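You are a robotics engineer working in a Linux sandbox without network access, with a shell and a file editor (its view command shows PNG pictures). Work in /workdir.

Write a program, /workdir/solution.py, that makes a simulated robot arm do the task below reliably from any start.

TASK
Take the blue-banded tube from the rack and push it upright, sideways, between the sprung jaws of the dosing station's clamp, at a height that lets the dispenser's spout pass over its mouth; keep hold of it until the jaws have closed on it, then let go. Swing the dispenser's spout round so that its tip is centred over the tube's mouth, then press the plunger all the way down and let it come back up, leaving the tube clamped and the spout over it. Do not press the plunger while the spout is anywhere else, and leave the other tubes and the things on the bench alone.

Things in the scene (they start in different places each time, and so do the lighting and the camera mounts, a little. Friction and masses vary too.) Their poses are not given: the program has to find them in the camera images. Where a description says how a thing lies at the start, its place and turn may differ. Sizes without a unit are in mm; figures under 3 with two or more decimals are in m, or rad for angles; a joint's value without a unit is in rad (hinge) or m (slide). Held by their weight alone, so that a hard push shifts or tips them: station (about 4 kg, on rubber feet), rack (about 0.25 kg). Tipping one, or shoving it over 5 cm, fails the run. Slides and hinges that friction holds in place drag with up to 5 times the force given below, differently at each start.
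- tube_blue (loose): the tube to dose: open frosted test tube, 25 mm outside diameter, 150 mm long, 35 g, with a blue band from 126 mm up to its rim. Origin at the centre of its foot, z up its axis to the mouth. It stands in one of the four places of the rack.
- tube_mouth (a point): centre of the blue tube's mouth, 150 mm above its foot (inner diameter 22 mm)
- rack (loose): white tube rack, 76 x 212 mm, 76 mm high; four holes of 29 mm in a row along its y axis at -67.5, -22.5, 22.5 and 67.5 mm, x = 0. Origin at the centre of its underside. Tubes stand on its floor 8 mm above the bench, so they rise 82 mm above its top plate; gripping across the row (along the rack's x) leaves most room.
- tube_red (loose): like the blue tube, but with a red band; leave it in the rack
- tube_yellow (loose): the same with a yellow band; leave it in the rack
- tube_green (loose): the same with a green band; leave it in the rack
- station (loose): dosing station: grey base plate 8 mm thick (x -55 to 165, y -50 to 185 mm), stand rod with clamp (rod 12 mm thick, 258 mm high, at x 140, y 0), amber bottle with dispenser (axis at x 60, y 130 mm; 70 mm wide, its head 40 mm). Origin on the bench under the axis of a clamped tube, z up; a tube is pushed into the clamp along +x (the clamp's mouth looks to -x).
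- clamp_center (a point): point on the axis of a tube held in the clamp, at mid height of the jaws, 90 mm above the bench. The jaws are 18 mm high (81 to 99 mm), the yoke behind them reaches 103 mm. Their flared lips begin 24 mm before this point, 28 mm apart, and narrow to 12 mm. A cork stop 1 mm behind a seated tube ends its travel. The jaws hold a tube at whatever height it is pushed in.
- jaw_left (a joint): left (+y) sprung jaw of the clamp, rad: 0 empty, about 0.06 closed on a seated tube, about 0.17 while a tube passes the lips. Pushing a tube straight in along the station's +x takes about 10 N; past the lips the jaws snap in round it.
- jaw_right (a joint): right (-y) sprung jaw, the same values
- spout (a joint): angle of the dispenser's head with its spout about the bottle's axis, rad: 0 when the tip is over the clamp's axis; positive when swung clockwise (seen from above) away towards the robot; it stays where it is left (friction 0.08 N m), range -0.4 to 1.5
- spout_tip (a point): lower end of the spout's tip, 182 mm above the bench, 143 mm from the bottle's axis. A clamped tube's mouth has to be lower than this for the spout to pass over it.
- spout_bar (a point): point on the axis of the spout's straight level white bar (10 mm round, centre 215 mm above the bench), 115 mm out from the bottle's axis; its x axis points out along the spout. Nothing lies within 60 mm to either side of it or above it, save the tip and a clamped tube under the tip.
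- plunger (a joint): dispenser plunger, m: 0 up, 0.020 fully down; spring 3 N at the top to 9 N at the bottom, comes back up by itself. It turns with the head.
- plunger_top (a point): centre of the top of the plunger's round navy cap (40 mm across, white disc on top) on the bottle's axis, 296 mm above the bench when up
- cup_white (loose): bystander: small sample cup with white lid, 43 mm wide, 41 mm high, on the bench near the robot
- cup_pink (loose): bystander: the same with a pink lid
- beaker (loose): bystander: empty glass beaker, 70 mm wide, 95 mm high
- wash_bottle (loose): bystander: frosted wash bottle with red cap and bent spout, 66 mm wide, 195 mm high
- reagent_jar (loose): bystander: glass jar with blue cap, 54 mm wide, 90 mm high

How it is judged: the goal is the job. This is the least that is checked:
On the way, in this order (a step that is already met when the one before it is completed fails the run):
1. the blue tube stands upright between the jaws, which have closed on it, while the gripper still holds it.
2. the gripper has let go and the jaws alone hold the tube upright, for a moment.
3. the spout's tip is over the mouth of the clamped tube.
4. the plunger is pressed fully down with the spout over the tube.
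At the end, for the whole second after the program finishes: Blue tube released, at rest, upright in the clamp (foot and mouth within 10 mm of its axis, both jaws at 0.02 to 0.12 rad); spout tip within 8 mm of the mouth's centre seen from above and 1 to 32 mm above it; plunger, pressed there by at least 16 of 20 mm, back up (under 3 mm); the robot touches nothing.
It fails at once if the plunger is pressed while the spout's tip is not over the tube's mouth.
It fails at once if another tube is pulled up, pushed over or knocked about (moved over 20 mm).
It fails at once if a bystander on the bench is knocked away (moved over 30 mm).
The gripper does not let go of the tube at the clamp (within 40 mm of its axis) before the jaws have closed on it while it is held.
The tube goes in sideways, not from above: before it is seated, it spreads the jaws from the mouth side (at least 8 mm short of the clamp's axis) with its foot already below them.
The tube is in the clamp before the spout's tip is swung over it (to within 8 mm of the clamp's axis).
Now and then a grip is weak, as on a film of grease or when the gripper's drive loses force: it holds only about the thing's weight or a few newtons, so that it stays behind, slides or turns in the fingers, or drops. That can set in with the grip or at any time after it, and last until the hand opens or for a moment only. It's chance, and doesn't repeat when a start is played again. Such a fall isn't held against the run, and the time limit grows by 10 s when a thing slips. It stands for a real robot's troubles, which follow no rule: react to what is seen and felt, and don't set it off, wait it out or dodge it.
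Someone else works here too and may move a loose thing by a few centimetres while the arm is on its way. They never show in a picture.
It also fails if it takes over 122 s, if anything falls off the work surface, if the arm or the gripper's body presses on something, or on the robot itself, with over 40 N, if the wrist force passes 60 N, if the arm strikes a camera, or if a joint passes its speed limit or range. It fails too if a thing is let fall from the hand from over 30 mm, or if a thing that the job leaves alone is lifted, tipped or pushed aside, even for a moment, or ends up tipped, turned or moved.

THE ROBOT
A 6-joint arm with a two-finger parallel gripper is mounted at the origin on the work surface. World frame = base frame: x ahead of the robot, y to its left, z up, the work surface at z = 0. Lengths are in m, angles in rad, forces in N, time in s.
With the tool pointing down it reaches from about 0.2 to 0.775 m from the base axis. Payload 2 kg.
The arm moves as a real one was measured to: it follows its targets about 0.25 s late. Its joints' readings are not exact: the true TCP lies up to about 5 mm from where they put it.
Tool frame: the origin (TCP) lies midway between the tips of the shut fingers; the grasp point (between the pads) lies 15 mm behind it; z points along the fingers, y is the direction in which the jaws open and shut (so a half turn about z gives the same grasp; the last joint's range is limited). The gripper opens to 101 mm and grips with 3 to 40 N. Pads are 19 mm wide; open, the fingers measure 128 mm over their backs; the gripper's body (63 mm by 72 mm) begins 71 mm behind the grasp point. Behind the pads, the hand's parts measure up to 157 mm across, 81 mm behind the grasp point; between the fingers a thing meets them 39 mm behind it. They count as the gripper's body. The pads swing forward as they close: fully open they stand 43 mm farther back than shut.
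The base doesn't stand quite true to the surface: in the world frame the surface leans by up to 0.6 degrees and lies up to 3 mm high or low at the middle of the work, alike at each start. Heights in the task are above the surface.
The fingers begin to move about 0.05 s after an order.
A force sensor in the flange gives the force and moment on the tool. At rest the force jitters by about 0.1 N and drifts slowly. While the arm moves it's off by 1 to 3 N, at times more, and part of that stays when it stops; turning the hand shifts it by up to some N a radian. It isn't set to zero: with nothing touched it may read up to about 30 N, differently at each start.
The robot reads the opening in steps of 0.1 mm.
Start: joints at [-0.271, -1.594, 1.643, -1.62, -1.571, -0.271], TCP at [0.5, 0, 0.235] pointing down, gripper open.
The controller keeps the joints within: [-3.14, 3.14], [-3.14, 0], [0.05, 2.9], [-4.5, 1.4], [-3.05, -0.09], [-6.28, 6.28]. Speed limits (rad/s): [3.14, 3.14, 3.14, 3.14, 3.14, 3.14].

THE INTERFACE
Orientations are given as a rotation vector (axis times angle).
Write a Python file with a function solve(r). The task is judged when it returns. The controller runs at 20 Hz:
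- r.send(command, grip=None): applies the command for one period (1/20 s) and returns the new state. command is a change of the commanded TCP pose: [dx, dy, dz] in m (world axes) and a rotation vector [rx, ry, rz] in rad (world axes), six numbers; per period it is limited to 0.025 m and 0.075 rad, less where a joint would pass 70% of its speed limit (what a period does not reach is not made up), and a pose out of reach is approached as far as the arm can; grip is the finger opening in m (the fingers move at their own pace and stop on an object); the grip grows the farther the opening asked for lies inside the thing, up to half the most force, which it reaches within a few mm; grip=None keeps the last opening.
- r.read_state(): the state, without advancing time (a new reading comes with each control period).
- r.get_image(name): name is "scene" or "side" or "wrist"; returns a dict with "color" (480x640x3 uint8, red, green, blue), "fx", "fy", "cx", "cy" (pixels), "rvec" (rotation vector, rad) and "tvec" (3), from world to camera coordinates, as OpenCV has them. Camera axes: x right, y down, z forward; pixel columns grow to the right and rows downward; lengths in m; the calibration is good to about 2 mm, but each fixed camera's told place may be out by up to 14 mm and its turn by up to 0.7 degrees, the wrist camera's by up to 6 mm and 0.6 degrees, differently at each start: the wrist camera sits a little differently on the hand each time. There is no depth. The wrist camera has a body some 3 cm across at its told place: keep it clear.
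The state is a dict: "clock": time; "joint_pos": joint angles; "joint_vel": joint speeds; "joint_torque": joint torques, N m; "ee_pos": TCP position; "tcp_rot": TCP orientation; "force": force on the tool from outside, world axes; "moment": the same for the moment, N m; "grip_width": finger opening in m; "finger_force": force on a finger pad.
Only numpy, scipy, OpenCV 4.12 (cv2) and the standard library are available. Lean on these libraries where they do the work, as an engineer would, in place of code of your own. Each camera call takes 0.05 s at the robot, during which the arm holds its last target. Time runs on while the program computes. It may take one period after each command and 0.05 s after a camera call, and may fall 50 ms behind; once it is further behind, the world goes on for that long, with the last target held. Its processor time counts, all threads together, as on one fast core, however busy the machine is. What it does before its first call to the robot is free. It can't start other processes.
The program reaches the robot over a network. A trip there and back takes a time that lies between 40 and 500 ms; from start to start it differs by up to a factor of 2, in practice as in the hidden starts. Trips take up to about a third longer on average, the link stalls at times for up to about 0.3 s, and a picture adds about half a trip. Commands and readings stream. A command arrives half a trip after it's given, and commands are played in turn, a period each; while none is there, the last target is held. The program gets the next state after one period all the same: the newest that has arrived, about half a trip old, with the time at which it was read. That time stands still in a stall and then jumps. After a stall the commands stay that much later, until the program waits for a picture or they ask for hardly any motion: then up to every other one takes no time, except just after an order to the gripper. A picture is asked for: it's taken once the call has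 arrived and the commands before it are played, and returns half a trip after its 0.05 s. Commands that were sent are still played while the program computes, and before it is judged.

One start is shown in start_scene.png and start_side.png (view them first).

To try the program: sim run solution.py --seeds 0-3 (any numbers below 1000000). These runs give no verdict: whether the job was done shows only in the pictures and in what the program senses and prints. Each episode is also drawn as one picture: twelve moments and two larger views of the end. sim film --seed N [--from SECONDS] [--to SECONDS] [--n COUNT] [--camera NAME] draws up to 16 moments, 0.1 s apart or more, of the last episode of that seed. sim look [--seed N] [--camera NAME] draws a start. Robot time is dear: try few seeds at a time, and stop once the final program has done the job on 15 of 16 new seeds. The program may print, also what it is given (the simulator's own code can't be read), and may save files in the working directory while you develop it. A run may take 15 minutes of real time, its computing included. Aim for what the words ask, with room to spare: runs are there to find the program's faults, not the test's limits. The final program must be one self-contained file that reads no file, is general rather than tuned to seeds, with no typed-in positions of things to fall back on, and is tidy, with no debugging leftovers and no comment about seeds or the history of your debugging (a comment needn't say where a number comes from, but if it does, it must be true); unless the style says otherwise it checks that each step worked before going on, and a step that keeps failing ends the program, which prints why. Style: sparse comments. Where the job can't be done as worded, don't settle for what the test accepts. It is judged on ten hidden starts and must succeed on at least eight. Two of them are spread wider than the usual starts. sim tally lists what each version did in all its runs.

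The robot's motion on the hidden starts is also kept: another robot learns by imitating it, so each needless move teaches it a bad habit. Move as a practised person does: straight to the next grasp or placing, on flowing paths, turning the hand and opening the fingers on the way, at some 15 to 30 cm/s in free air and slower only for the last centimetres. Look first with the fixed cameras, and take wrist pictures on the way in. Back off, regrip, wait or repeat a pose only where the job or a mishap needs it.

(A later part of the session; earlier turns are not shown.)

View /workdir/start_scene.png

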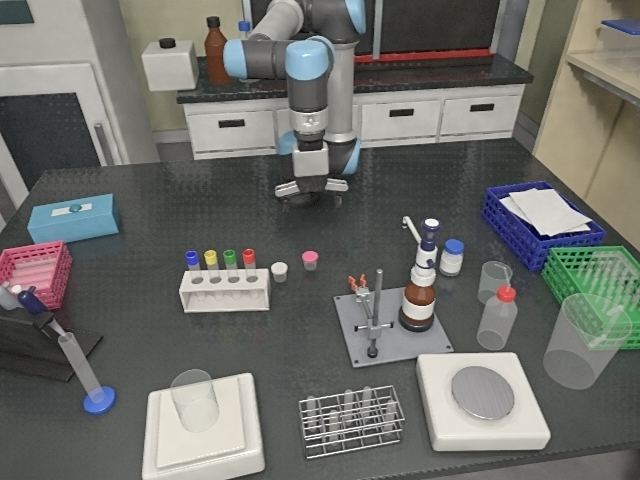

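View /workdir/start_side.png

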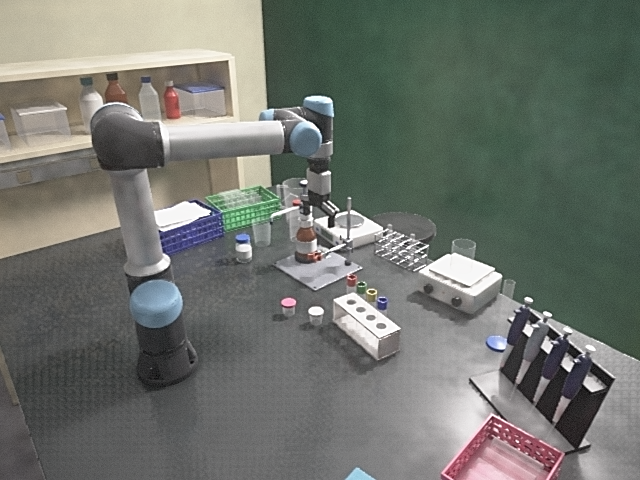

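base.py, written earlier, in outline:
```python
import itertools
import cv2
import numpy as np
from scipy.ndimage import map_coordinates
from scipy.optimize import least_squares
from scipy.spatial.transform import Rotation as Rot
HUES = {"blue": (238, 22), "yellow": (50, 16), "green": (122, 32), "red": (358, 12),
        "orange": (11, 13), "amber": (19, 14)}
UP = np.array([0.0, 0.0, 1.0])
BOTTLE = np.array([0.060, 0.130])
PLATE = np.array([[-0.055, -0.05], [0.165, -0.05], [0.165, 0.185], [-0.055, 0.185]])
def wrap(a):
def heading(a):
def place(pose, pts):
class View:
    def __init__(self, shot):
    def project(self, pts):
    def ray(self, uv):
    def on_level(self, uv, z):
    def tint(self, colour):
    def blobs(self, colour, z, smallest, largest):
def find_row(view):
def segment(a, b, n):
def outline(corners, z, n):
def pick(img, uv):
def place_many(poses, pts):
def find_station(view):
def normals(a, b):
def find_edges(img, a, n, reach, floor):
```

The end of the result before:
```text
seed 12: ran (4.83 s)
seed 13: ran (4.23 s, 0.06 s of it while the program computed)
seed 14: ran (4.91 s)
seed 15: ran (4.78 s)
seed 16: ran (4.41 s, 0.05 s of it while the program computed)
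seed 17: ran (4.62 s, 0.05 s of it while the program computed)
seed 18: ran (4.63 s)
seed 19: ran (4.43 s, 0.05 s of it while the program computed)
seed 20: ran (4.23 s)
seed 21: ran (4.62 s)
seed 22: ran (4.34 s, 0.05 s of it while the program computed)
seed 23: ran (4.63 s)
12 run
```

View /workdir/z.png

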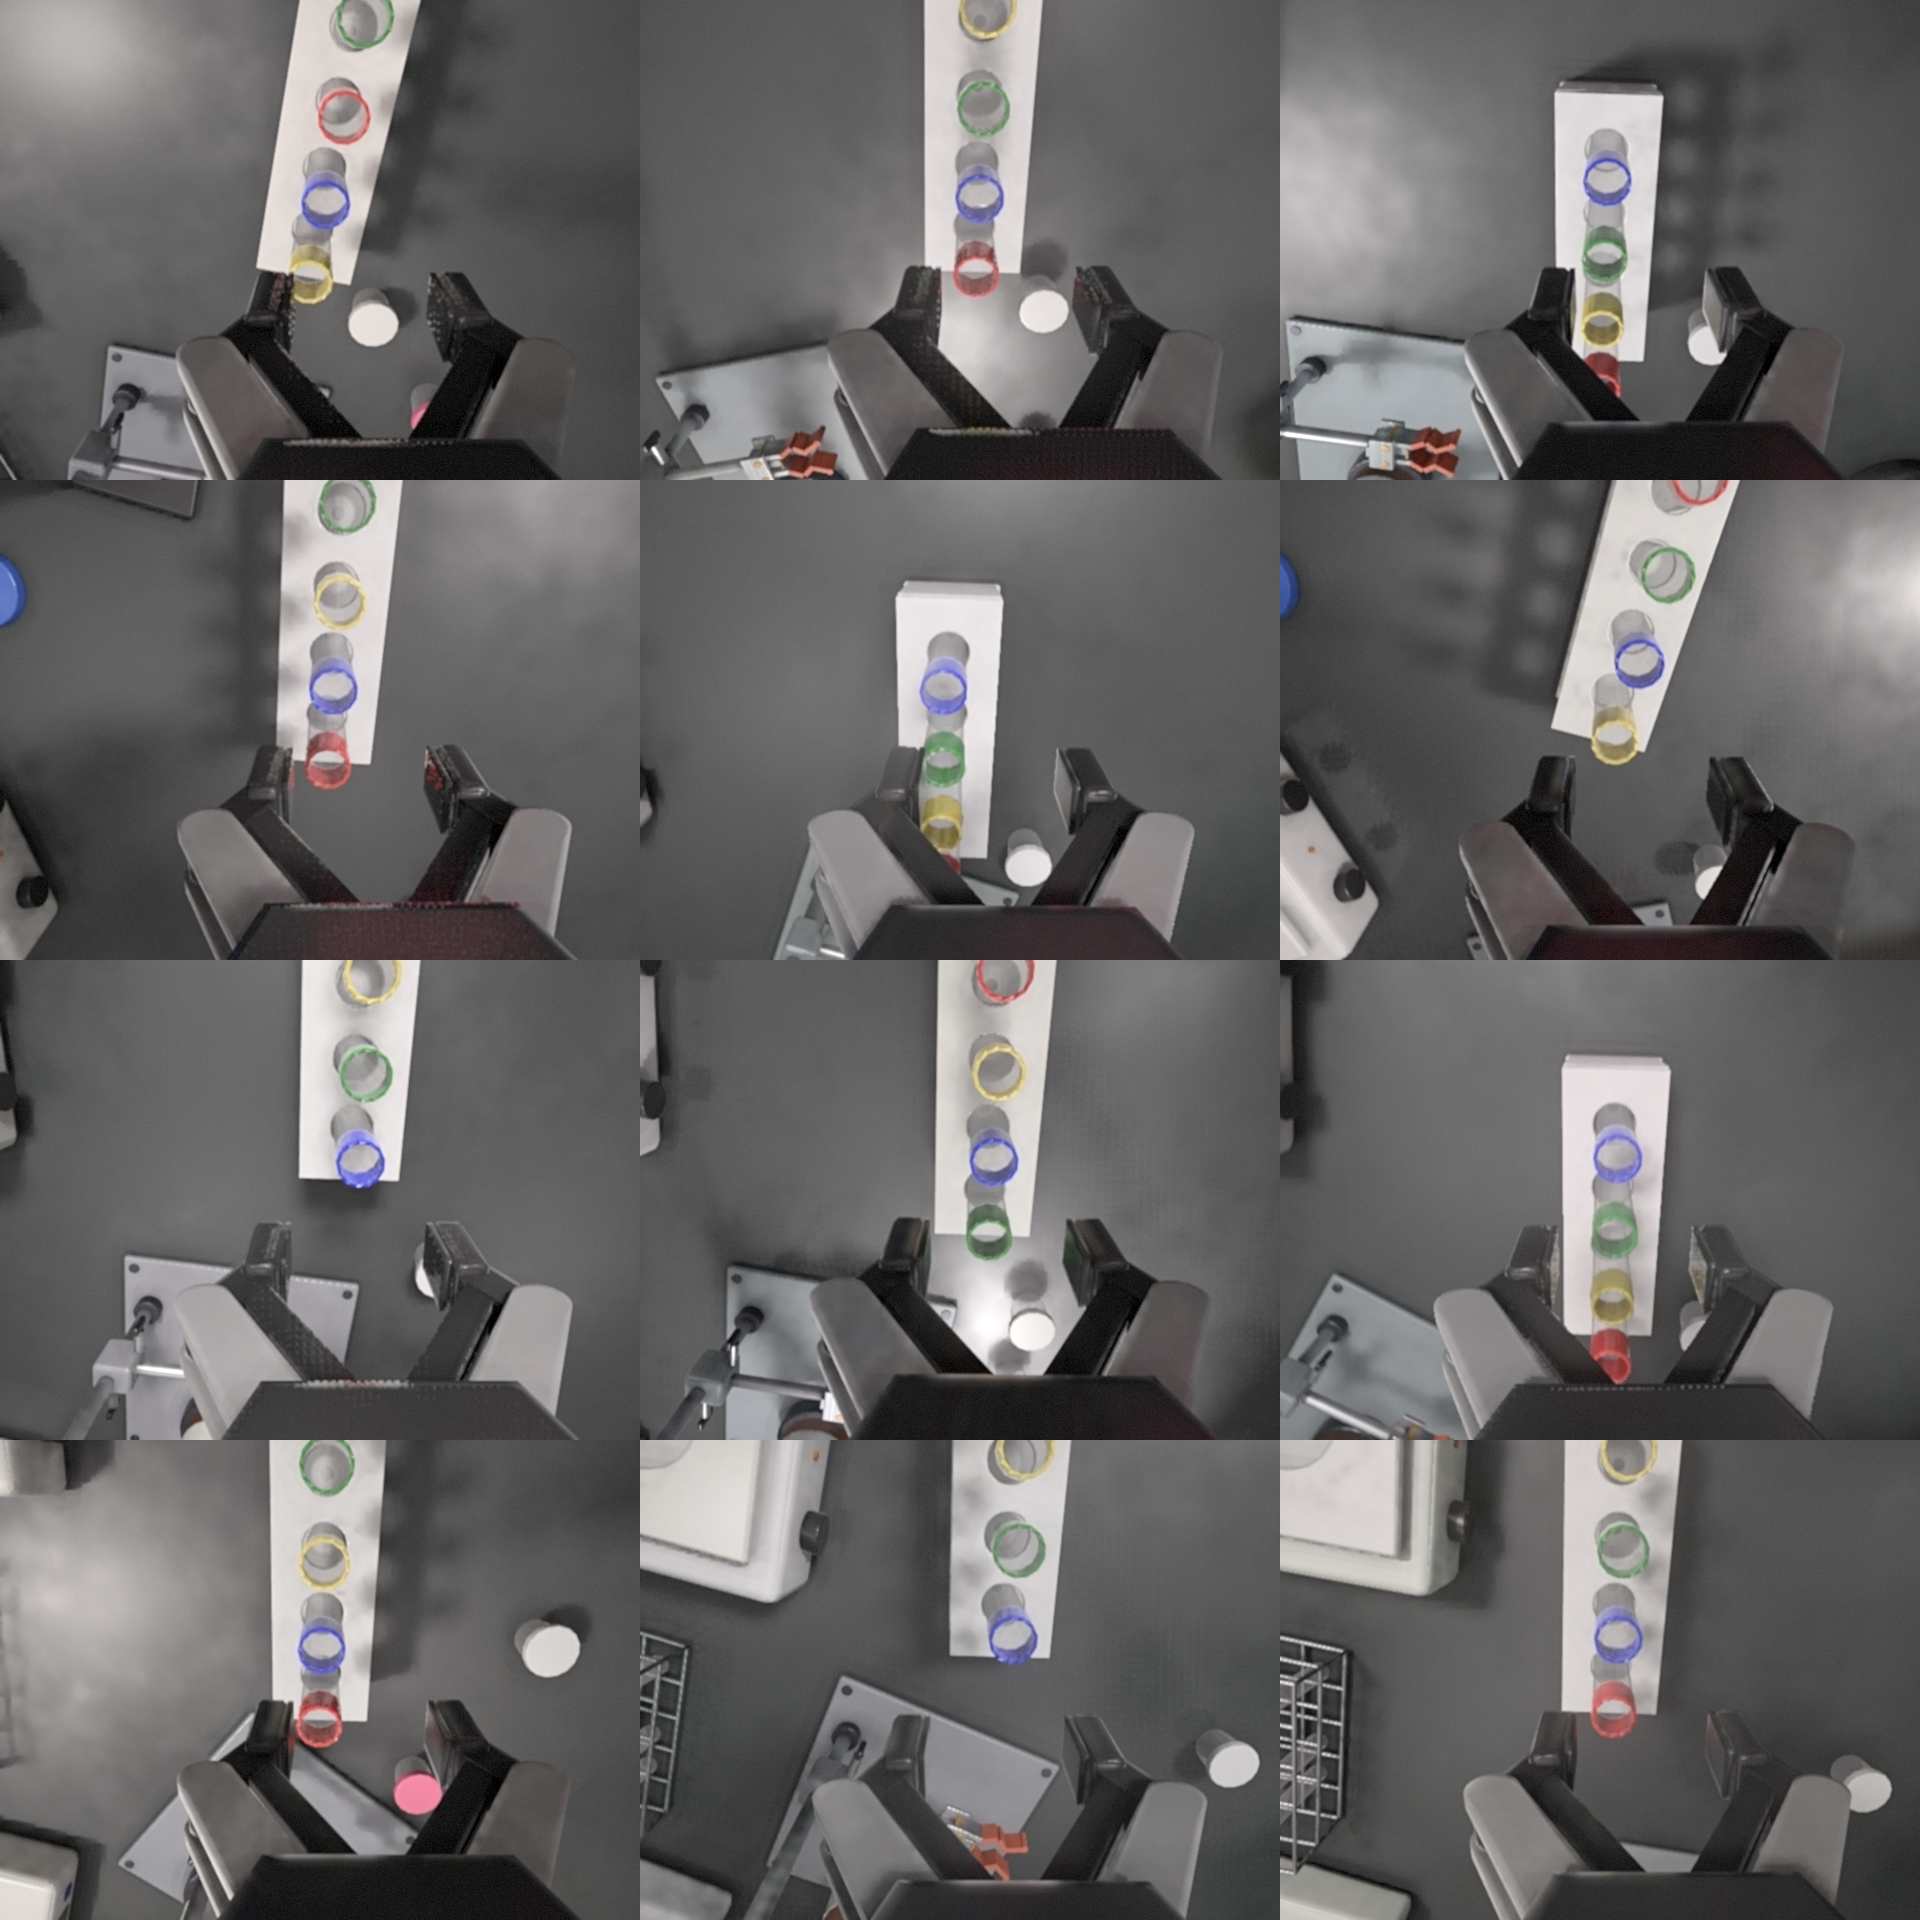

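```bash
cd /workdir; cat > t7.py <<'E'
import pickle,glob,cv2,numpy as np
from base import *
np.set_printoptions(precision=2,suppress=True,linewidth=150)
CP=np.array([0.0846,-0.0116,-0.1739]);CR=Rot.from_rotvec([-0.2963,-0.2988,1.5496])
V=[View([p for p in pickle.load(open(f,'rb'))[0] if p['name']=='wrist'][2]) for f in sorted(glob.glob('ex/*.pkl'))]
V+=[View(pickle.load(open(f,'rb'))[0][-1]) for f in sorted(glob.glob('ex2/*.pkl'))]
for v in V:v.lg=np.log(v.grey+8)
def proj(v,e,P):
    q=(CR*Rot.from_rotvec(e[3:])).inv().apply(P-CP-e[:3]);return q[:,:2]/q[:,2:]*v.f+v.c
v=V[1];C=CP+[.002,.003,.003]
def bp(u,x):
    uv=np.array([u[0]/3-.33,(u[1]-720)/3+240-.33]);d=CR.apply(np.r_[(uv-v.c)/v.f,1]);return C+d*(x*1e-3-C[0])/d[0]
raw=[((1275,813),(1335,813),9.5),((1345,822),(1405,935),7.5),((1480,1030),(1345,1275),15),((1600,1010),(1520,1000),15),((1175,1275),(1285,1095),-6),((1490,1310),(1590,1420),36),((1050,1290),(1150,1290),36),((1590,1380),(1645,1090),15),((1425,950),(1495,995),6)]
G0=np.array([[bp(a,x),bp(b,x)] for a,b,x in raw]);print(G0.reshape(-1,6)*1e3)
def segs(g):
    g=g.reshape(-1,3);G=G0.copy()
    for i in range(len(G)):
        t=G0[i,1]-G0[i,0];n=np.cross(t,G0[i,0]-CP);n/=np.linalg.norm(n)
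        for j in (0,1): G[i,j]+=g[i,j]*n+g[i,2]*(G0[i,j]-CP)/np.linalg.norm(G0[i,j]-CP)
    return G
def hand(G):
    S=[segment(a,b,8) for a,b in G]+[segment(b*[1,-1,1],a*[1,-1,1],8) for a,b in G]
    return np.vstack([s[0] for s in S]),np.vstack([s[1] for s in S])
def parts(v,e,P,T): return [(v.lg,.06,proj(v,e,P),proj(v,e,P+1e-3*T))]
sig=[.003]*3+[.005]*3
g=np.zeros(27)
for it in range(2):
  E=[];P,T=hand(segs(g))
  for v in V:
    best=None
    for e in itertools.product(np.arange(-6,6.1,1)*1e-3,np.arange(-6,6.1,1)*1e-3,np.arange(-6,6.1,2)*1e-3):
        e=np.r_[e,0,0,0];a=proj(v,e,P);n=normals(a,proj(v,e,P+1e-3*T))
        s=np.clip(np.nan_to_num(pick(v.lg,a+4*n)-pick(v.lg,a-4*n))/.4,-.3,1).mean()
        if best is None or s>best[0]:best=s,e
    e,ok=fit_edges(lambda e:parts(v,e,P,T),best[1],sig,[8,5,4,3],np.zeros(6));E.append(e);print(round(best[0],2),best[1][:3]*1e3,e*1e3,ok.mean())
  gs=np.tile([.002,.002,.01],9);gs[2]=.001
  def model(x):
    P,T=hand(segs(x[:27]));return sum([parts(v,x[27+6*i:33+6*i],P,T) for i,v in enumerate(V)],[])
  x,ok=fit_edges(model,np.r_[g,np.concatenate(E)],np.r_[gs,sig*len(V)],[6,5,4,3,3],np.zeros(27+6*len(V)))
  g=x[:27];E=x[27:].reshape(-1,6)
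print(segs(g).reshape(-1,6)*1e3,ok.reshape(len(V),2,9,8).mean((0,3)));print(E*1e3,E.mean(0)*1e3,E.std(0)*1e3)
ims=[]
for v,e in zip(V,E):
    im=cv2.resize((255*(v.rgb[240:,140:600,::-1]/255)**.5).astype(np.uint8),None,fx=1.5,fy=1.5)
    for u in proj(v,e,hand(segs(g))[0]):cv2.circle(im,(int((u[0]-140)*1.5+.75),int((u[1]-240)*1.5+.75)),1,(0,255,0),-1)
    ims.append(im)
cv2.imwrite('z.png',np.vstack([np.hstack(ims[i:i+3]) for i in range(0,12,3)]))
E
python3 t7.py
```

View /workdir/z.png

```text
[[   9.5    29.13   -4.86    9.5    36.79   -4.84]
 [   7.5    38.62   -3.29    7.5    38.34  -32.41]
 [  15.     35.91  -62.38   15.     16.76  -92.59]
 [  15.     47.88  -59.12   15.     41.19  -57.46]
 [  -6.      8.97  -69.65   -6.     24.1   -42.96]
 [  36.     15.67 -117.85   36.     17.88 -124.25]
 [  36.     -5.17 -116.59   36.     -0.34 -116.58]
 [  15.     30.1  -101.78   15.     46.75  -71.22]
 [   6.     40.53  -33.08    6.     45.17  -42.25]]
0.7 [ 3. -3.  4.] [  2.11  -0.53   4.11   3.78 -12.63   7.01] 0.6527777777777778
0.66 [0. 4. 6.] [ 1.7   2.81  4.17 -1.59  3.33  5.55] 0.6111111111111112
0.61 [ 2. -2.  6.] [  0.98   0.22   7.14  -2.07 -11.33   1.94] 0.5625
0.51 [ 0. -3.  6.] [ -0.29   0.32   6.    -5.03 -24.19   4.12] 0.5416666666666666
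0.6 [ 2. -1.  2.] [  3.27  -0.     1.8  -10.33  -9.91   4.81] 0.6180555555555556
0.67 [-1.  0.  6.] [-0.17  0.72  5.64 -6.71 -8.92  2.84] 0.6111111111111112
0.74 [1. 3. 4.] [ 1.38  2.52  3.4  -4.24 -1.96 -5.76] 0.6666666666666666
0.6 [ 3. -2.  6.] [ 2.32 -0.09  6.14  2.61 -9.35  1.25] 0.5555555555555556
0.58 [-1.  0.  6.] [-1.3   0.83  6.83 -8.49 -6.91  0.52] 0.5833333333333334
0.55 [-4.  0.  4.] [-6.31  1.23  4.77 13.22 -8.05 -0.8 ] 0.5138888888888888
0.67 [-2.  5.  6.] [-1.93  3.8   5.54  4.68  6.21  0.62] 0.6111111111111112
0.6 [-3. -2.  2.] [-3.63 -0.69  1.74  9.91 -3.13  0.78] 0.5
0.77 [2. 1. 6.] [ 1.68  1.58  5.55  5.59 -8.86 -2.67] 0.6666666666666666
0.56 [ 2. -1.  4.] [  2.    -0.14   3.49   1.19 -12.88   2.93] 0.5625
0.74 [ 2. -2.  2.] [ 2.7  -2.26  0.69  6.83 -1.51  5.7 ] 0.7916666666666666
0.68 [1. 3. 2.] [ 2.86  2.65  0.63 -1.65  5.3   5.44] 0.6597222222222222
0.7 [ 3. -2.  2.] [ 1.2  -1.07  4.03  2.45 -2.67  1.14] 0.7152777777777778
0.68 [ 1. -3.  2.] [  1.02  -2.23   2.23  -5.61 -10.39  -0.59] 0.6944444444444444
0.7 [ 4. -1. -2.] [ 4.   -0.91 -2.01 -7.75 -2.54  4.66] 0.6875
0.76 [ 0. -1.  2.] [ 0.66 -1.27  1.5  -2.97  2.64 -0.57] 0.8125
0.74 [2. 2. 0.] [ 2.93  1.05 -0.27 -6.19  7.42 -6.14] 0.6805555555555556
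0.69 [ 4. -2.  2.] [ 2.42 -1.39  2.84  8.27 -2.06 -3.65] 0.6875
0.63 [ 0. -1.  2.] [ 0.02 -1.78  3.2  -9.75  9.49  0.35] 0.7569444444444444
0.66 [-3.  0.  4.] [ -1.64   0.02   3.3  -11.63  -0.08  -3.95] 0.6597222222222222
0.64 [0. 4. 2.] [-0.65  4.1   2.22  2.96  3.63  1.95] 0.6805555555555556
0.68 [-1. -1.  2.] [  0.22  -0.61   1.17 -11.44  -1.48   2.08] 0.7083333333333334
0.74 [4. 0. 2.] [ 2.34  0.2   2.07  8.08  0.18 -4.83] 0.7708333333333334
0.68 [ 3. -2.  0.] [ 2.62 -1.72  0.23  3.74 -2.85  2.32] 0.7361111111111112
[[   8.94   29.11   -5.18    9.26   36.77   -5.02]
 [  11.63   37.24  -11.15   12.3    36.85  -39.9 ]
 [  14.11   37.14  -61.9    13.92   17.98  -92.24]
 [  12.49   49.66  -55.78   11.67   42.67  -54.47]
 [   3.16    7.76  -81.21    1.56   22.35  -55.63]
 [  32.96   16.26 -115.39   32.92   18.73 -121.95]
 [  31.27   -4.75 -114.27   31.32    0.39 -114.27]
 [   9.95   34.33  -97.14   11.04   52.14  -66.36]
 [   9.47   38.8   -38.36    9.31   43.01  -47.45]] [[0.82 0.9  0.78 0.45 0.8  0.89 0.73 0.72 0.88]
 [0.97 0.99 0.9  0.49 0.26 0.15 0.64 0.88 0.91]]
[[  2.98  -2.52   0.95   4.88   1.61   6.11]
 [  2.57   2.78   0.45   0.75   5.15   4.86]
 [  1.39  -1.27   4.17   1.24  -0.13   0.6 ]
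 [  0.72  -1.84   2.    -2.88 -12.04  -2.17]
 [  3.57  -1.19  -2.07  -5.05   0.64   4.56]
 [  0.93  -1.27   1.56  -4.61   3.7   -0.26]
 [  2.24   1.28  -0.59  -1.33   7.07  -5.87]
 [  2.56  -1.64   3.04   7.31   0.71  -4.4 ]
 [ -0.35  -1.48   2.91  -6.41   8.54  -1.72]
 [ -2.58   1.07   2.65  -4.42  -6.38  -6.82]
 [ -1.87   3.73   2.01  10.02   6.98   3.78]
 [ -0.7    0.43   0.56  -4.4   -7.81   0.37]
 [  2.35   0.07   2.11   7.98   1.88  -6.  ]
 [  2.38  -1.42   0.17   4.83  -3.93   1.6 ]] [ 1.16 -0.23  1.42  0.56  0.43 -0.38] [1.82 1.8  1.58 5.34 5.85 4.15]
```

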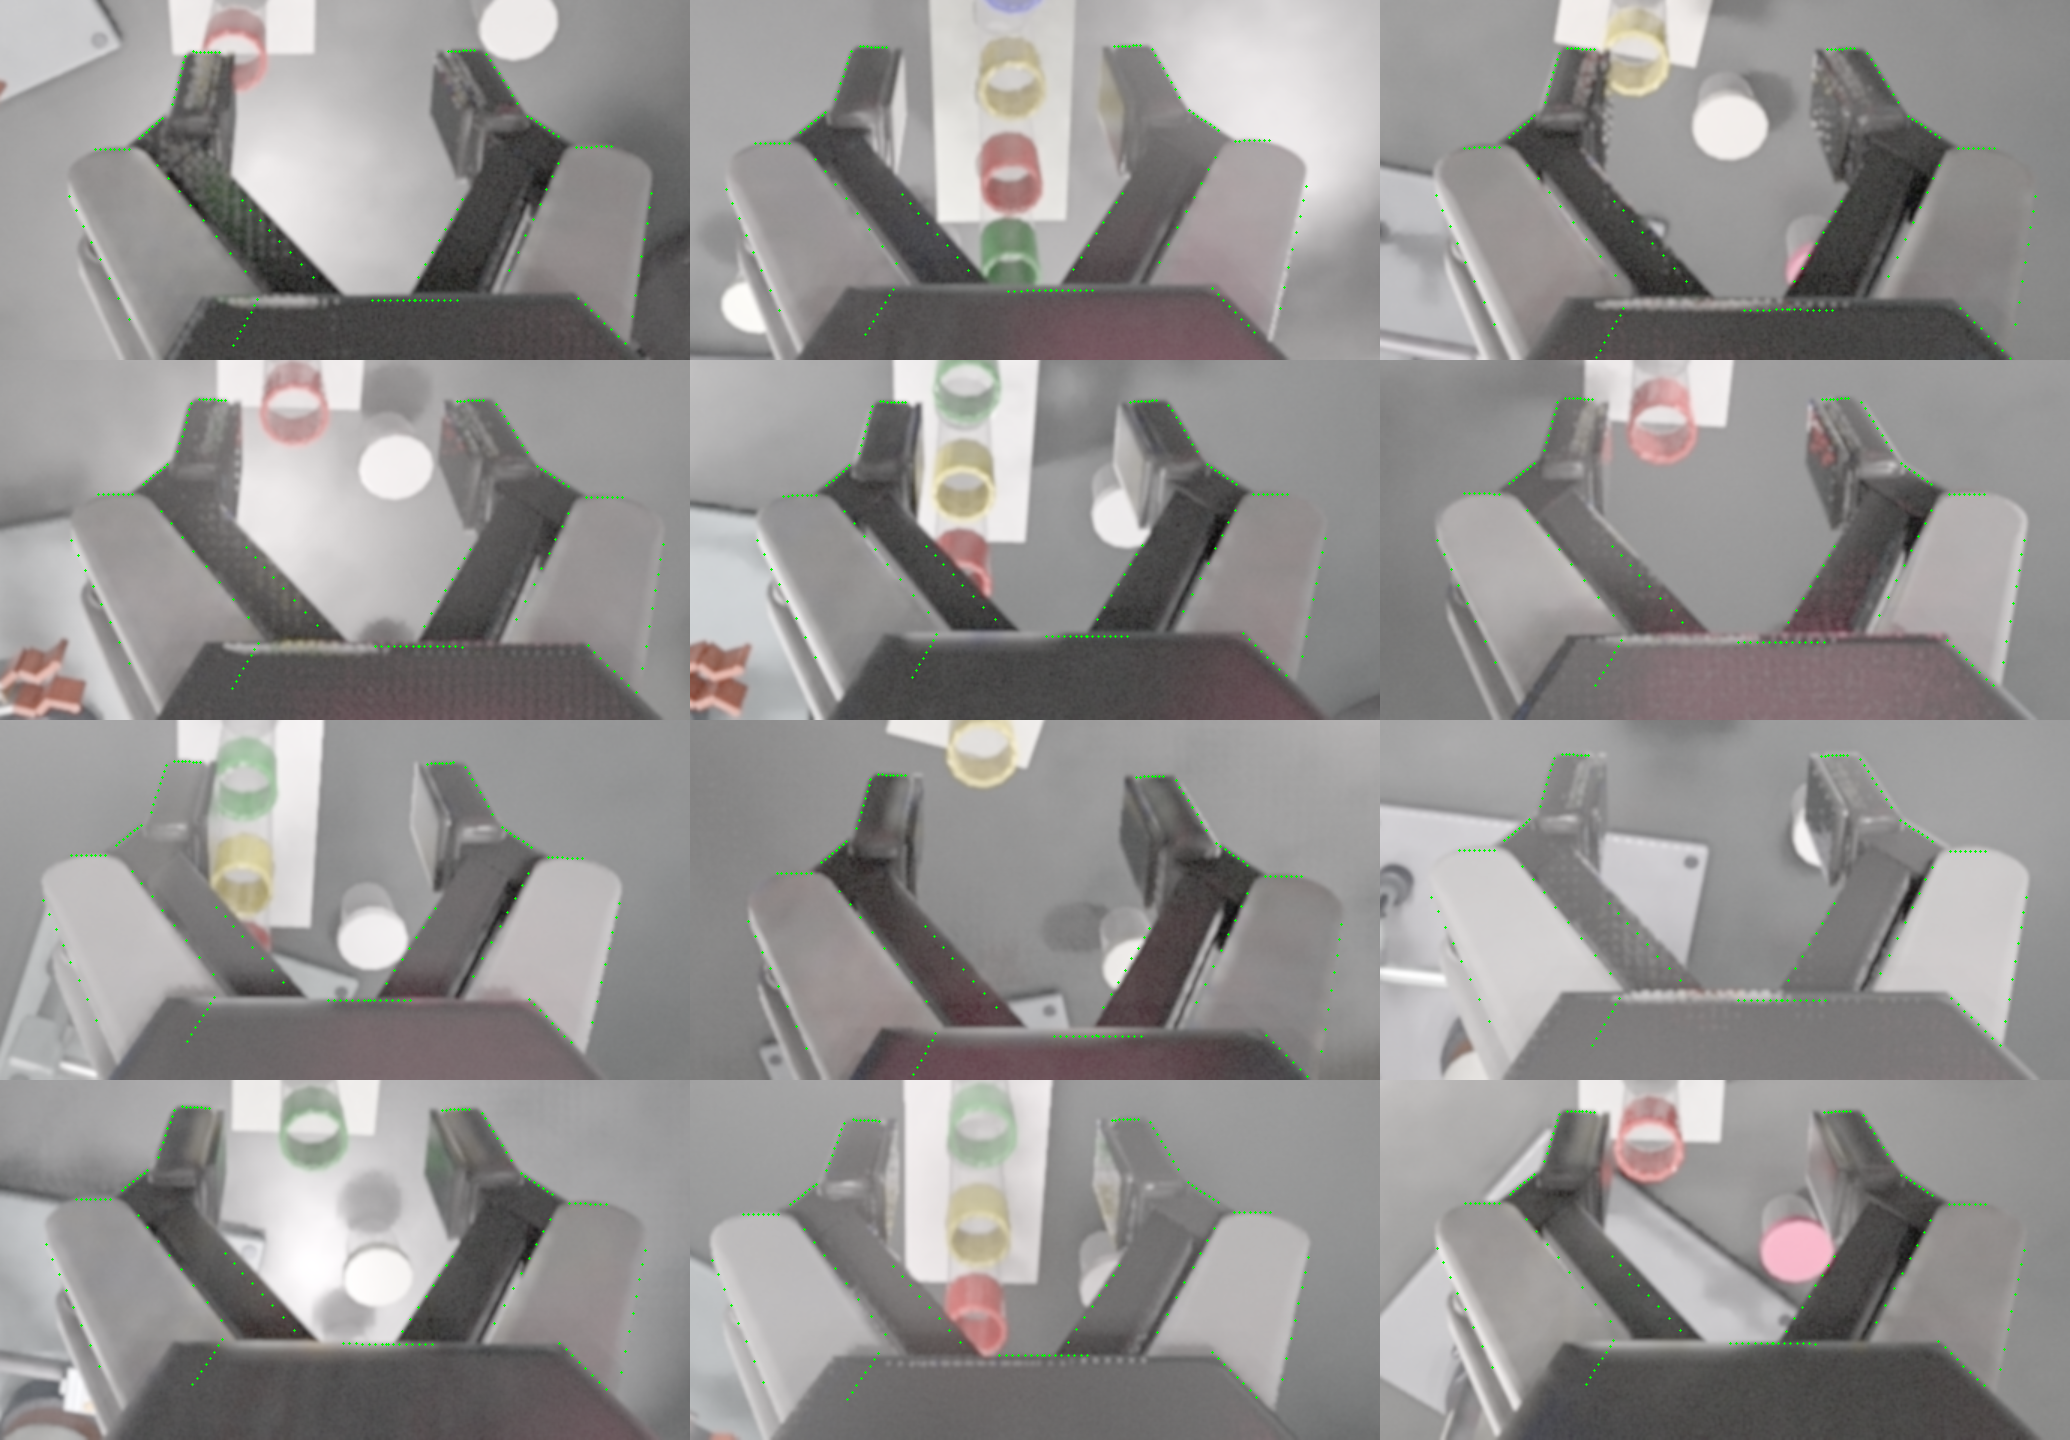

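```bash
cd /workdir; sed -i 's/((1175,1275),(1285,1095),-6),((1490,1310),(1590,1420),36),((1050,1290),(1150,1290),36)/((1175,1275),(1285,1095),-6),((1490,1310),(1590,1420),17),((1090,1290),(1200,1290),17)/; s/(1285,1095),-6/(1285,1095),-12/; s/C=CP+\[.002,.003,.003\]/C=CP+[.0015,.003,.000]/; s/\[6,5,4,3,3\]/[10,8,6,5,4,3,3,3]/' t7.py; python3 t7.py | tail -27
```

View /workdir/z.png

```text
0.75 [-2.  0.  0.] [-1.98  0.35 -0.43 -2.3  -5.6   2.03] 0.7777777777777778
0.84 [4. 0. 0.] [ 2.68  0.06  1.52  0.25  3.21 -3.12] 0.8472222222222222
0.74 [ 3. -2. -2.] [ 1.65 -1.86 -0.75  3.9   0.69  2.4 ] 0.7222222222222222
[[   9.31   28.85   -9.2     9.58   36.45   -9.06]
 [   9.65   37.75  -11.21   10.01   37.44  -39.96]
 [  12.38   37.33  -62.01   11.64   18.02  -92.45]
 [  10.93   51.08  -56.1    10.16   43.96  -54.69]
 [   8.62    5.83  -90.01    5.49   19.87  -63.76]
 [  15.66   25.23 -100.04   15.7    28.46 -108.85]
 [  21.4    -2.   -105.33   21.24    4.75 -105.37]
 [   7.45   34.33  -97.81    9.08   52.33  -66.96]
 [   6.94   39.98  -37.98    6.76   44.41  -47.13]] [[0.9  0.91 0.8  0.41 0.96 0.92 0.69 0.74 0.88]
 [0.98 1.   0.91 0.37 0.98 0.85 0.72 0.91 0.91]]
[[ 1.91 -2.94 -0.08  5.35  3.29  7.04]
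 [ 1.44  3.15 -0.58  1.27  1.58  4.55]
 [ 0.7  -1.25  3.2  -0.87 -1.14  2.08]
 [-0.08 -3.06  1.47 -5.77 -4.45  0.2 ]
 [ 2.56 -0.93 -3.3  -4.57 -2.47  5.77]
 [-1.05 -1.41  0.22  1.51  3.67 -0.76]
 [ 1.75  1.73 -1.44 -4.64  2.5  -6.12]
 [ 2.34 -2.14  2.75  0.82  2.31 -4.7 ]
 [-2.93 -1.19  1.27  3.76  5.96 -0.87]
 [-4.07  0.38  1.81 -2.17 -2.49 -4.54]
 [-2.78  4.28  0.97  8.99  2.13  3.54]
 [-2.07  0.02 -0.43 -2.68 -6.    1.86]
 [ 2.77 -0.34  1.59 -0.95  3.38 -3.07]
 [ 1.55 -1.97 -0.72  3.09 -1.35  1.58]] [ 0.15 -0.4   0.48  0.22  0.49  0.47] [2.22 2.1  1.67 4.02 3.35 3.91]
```

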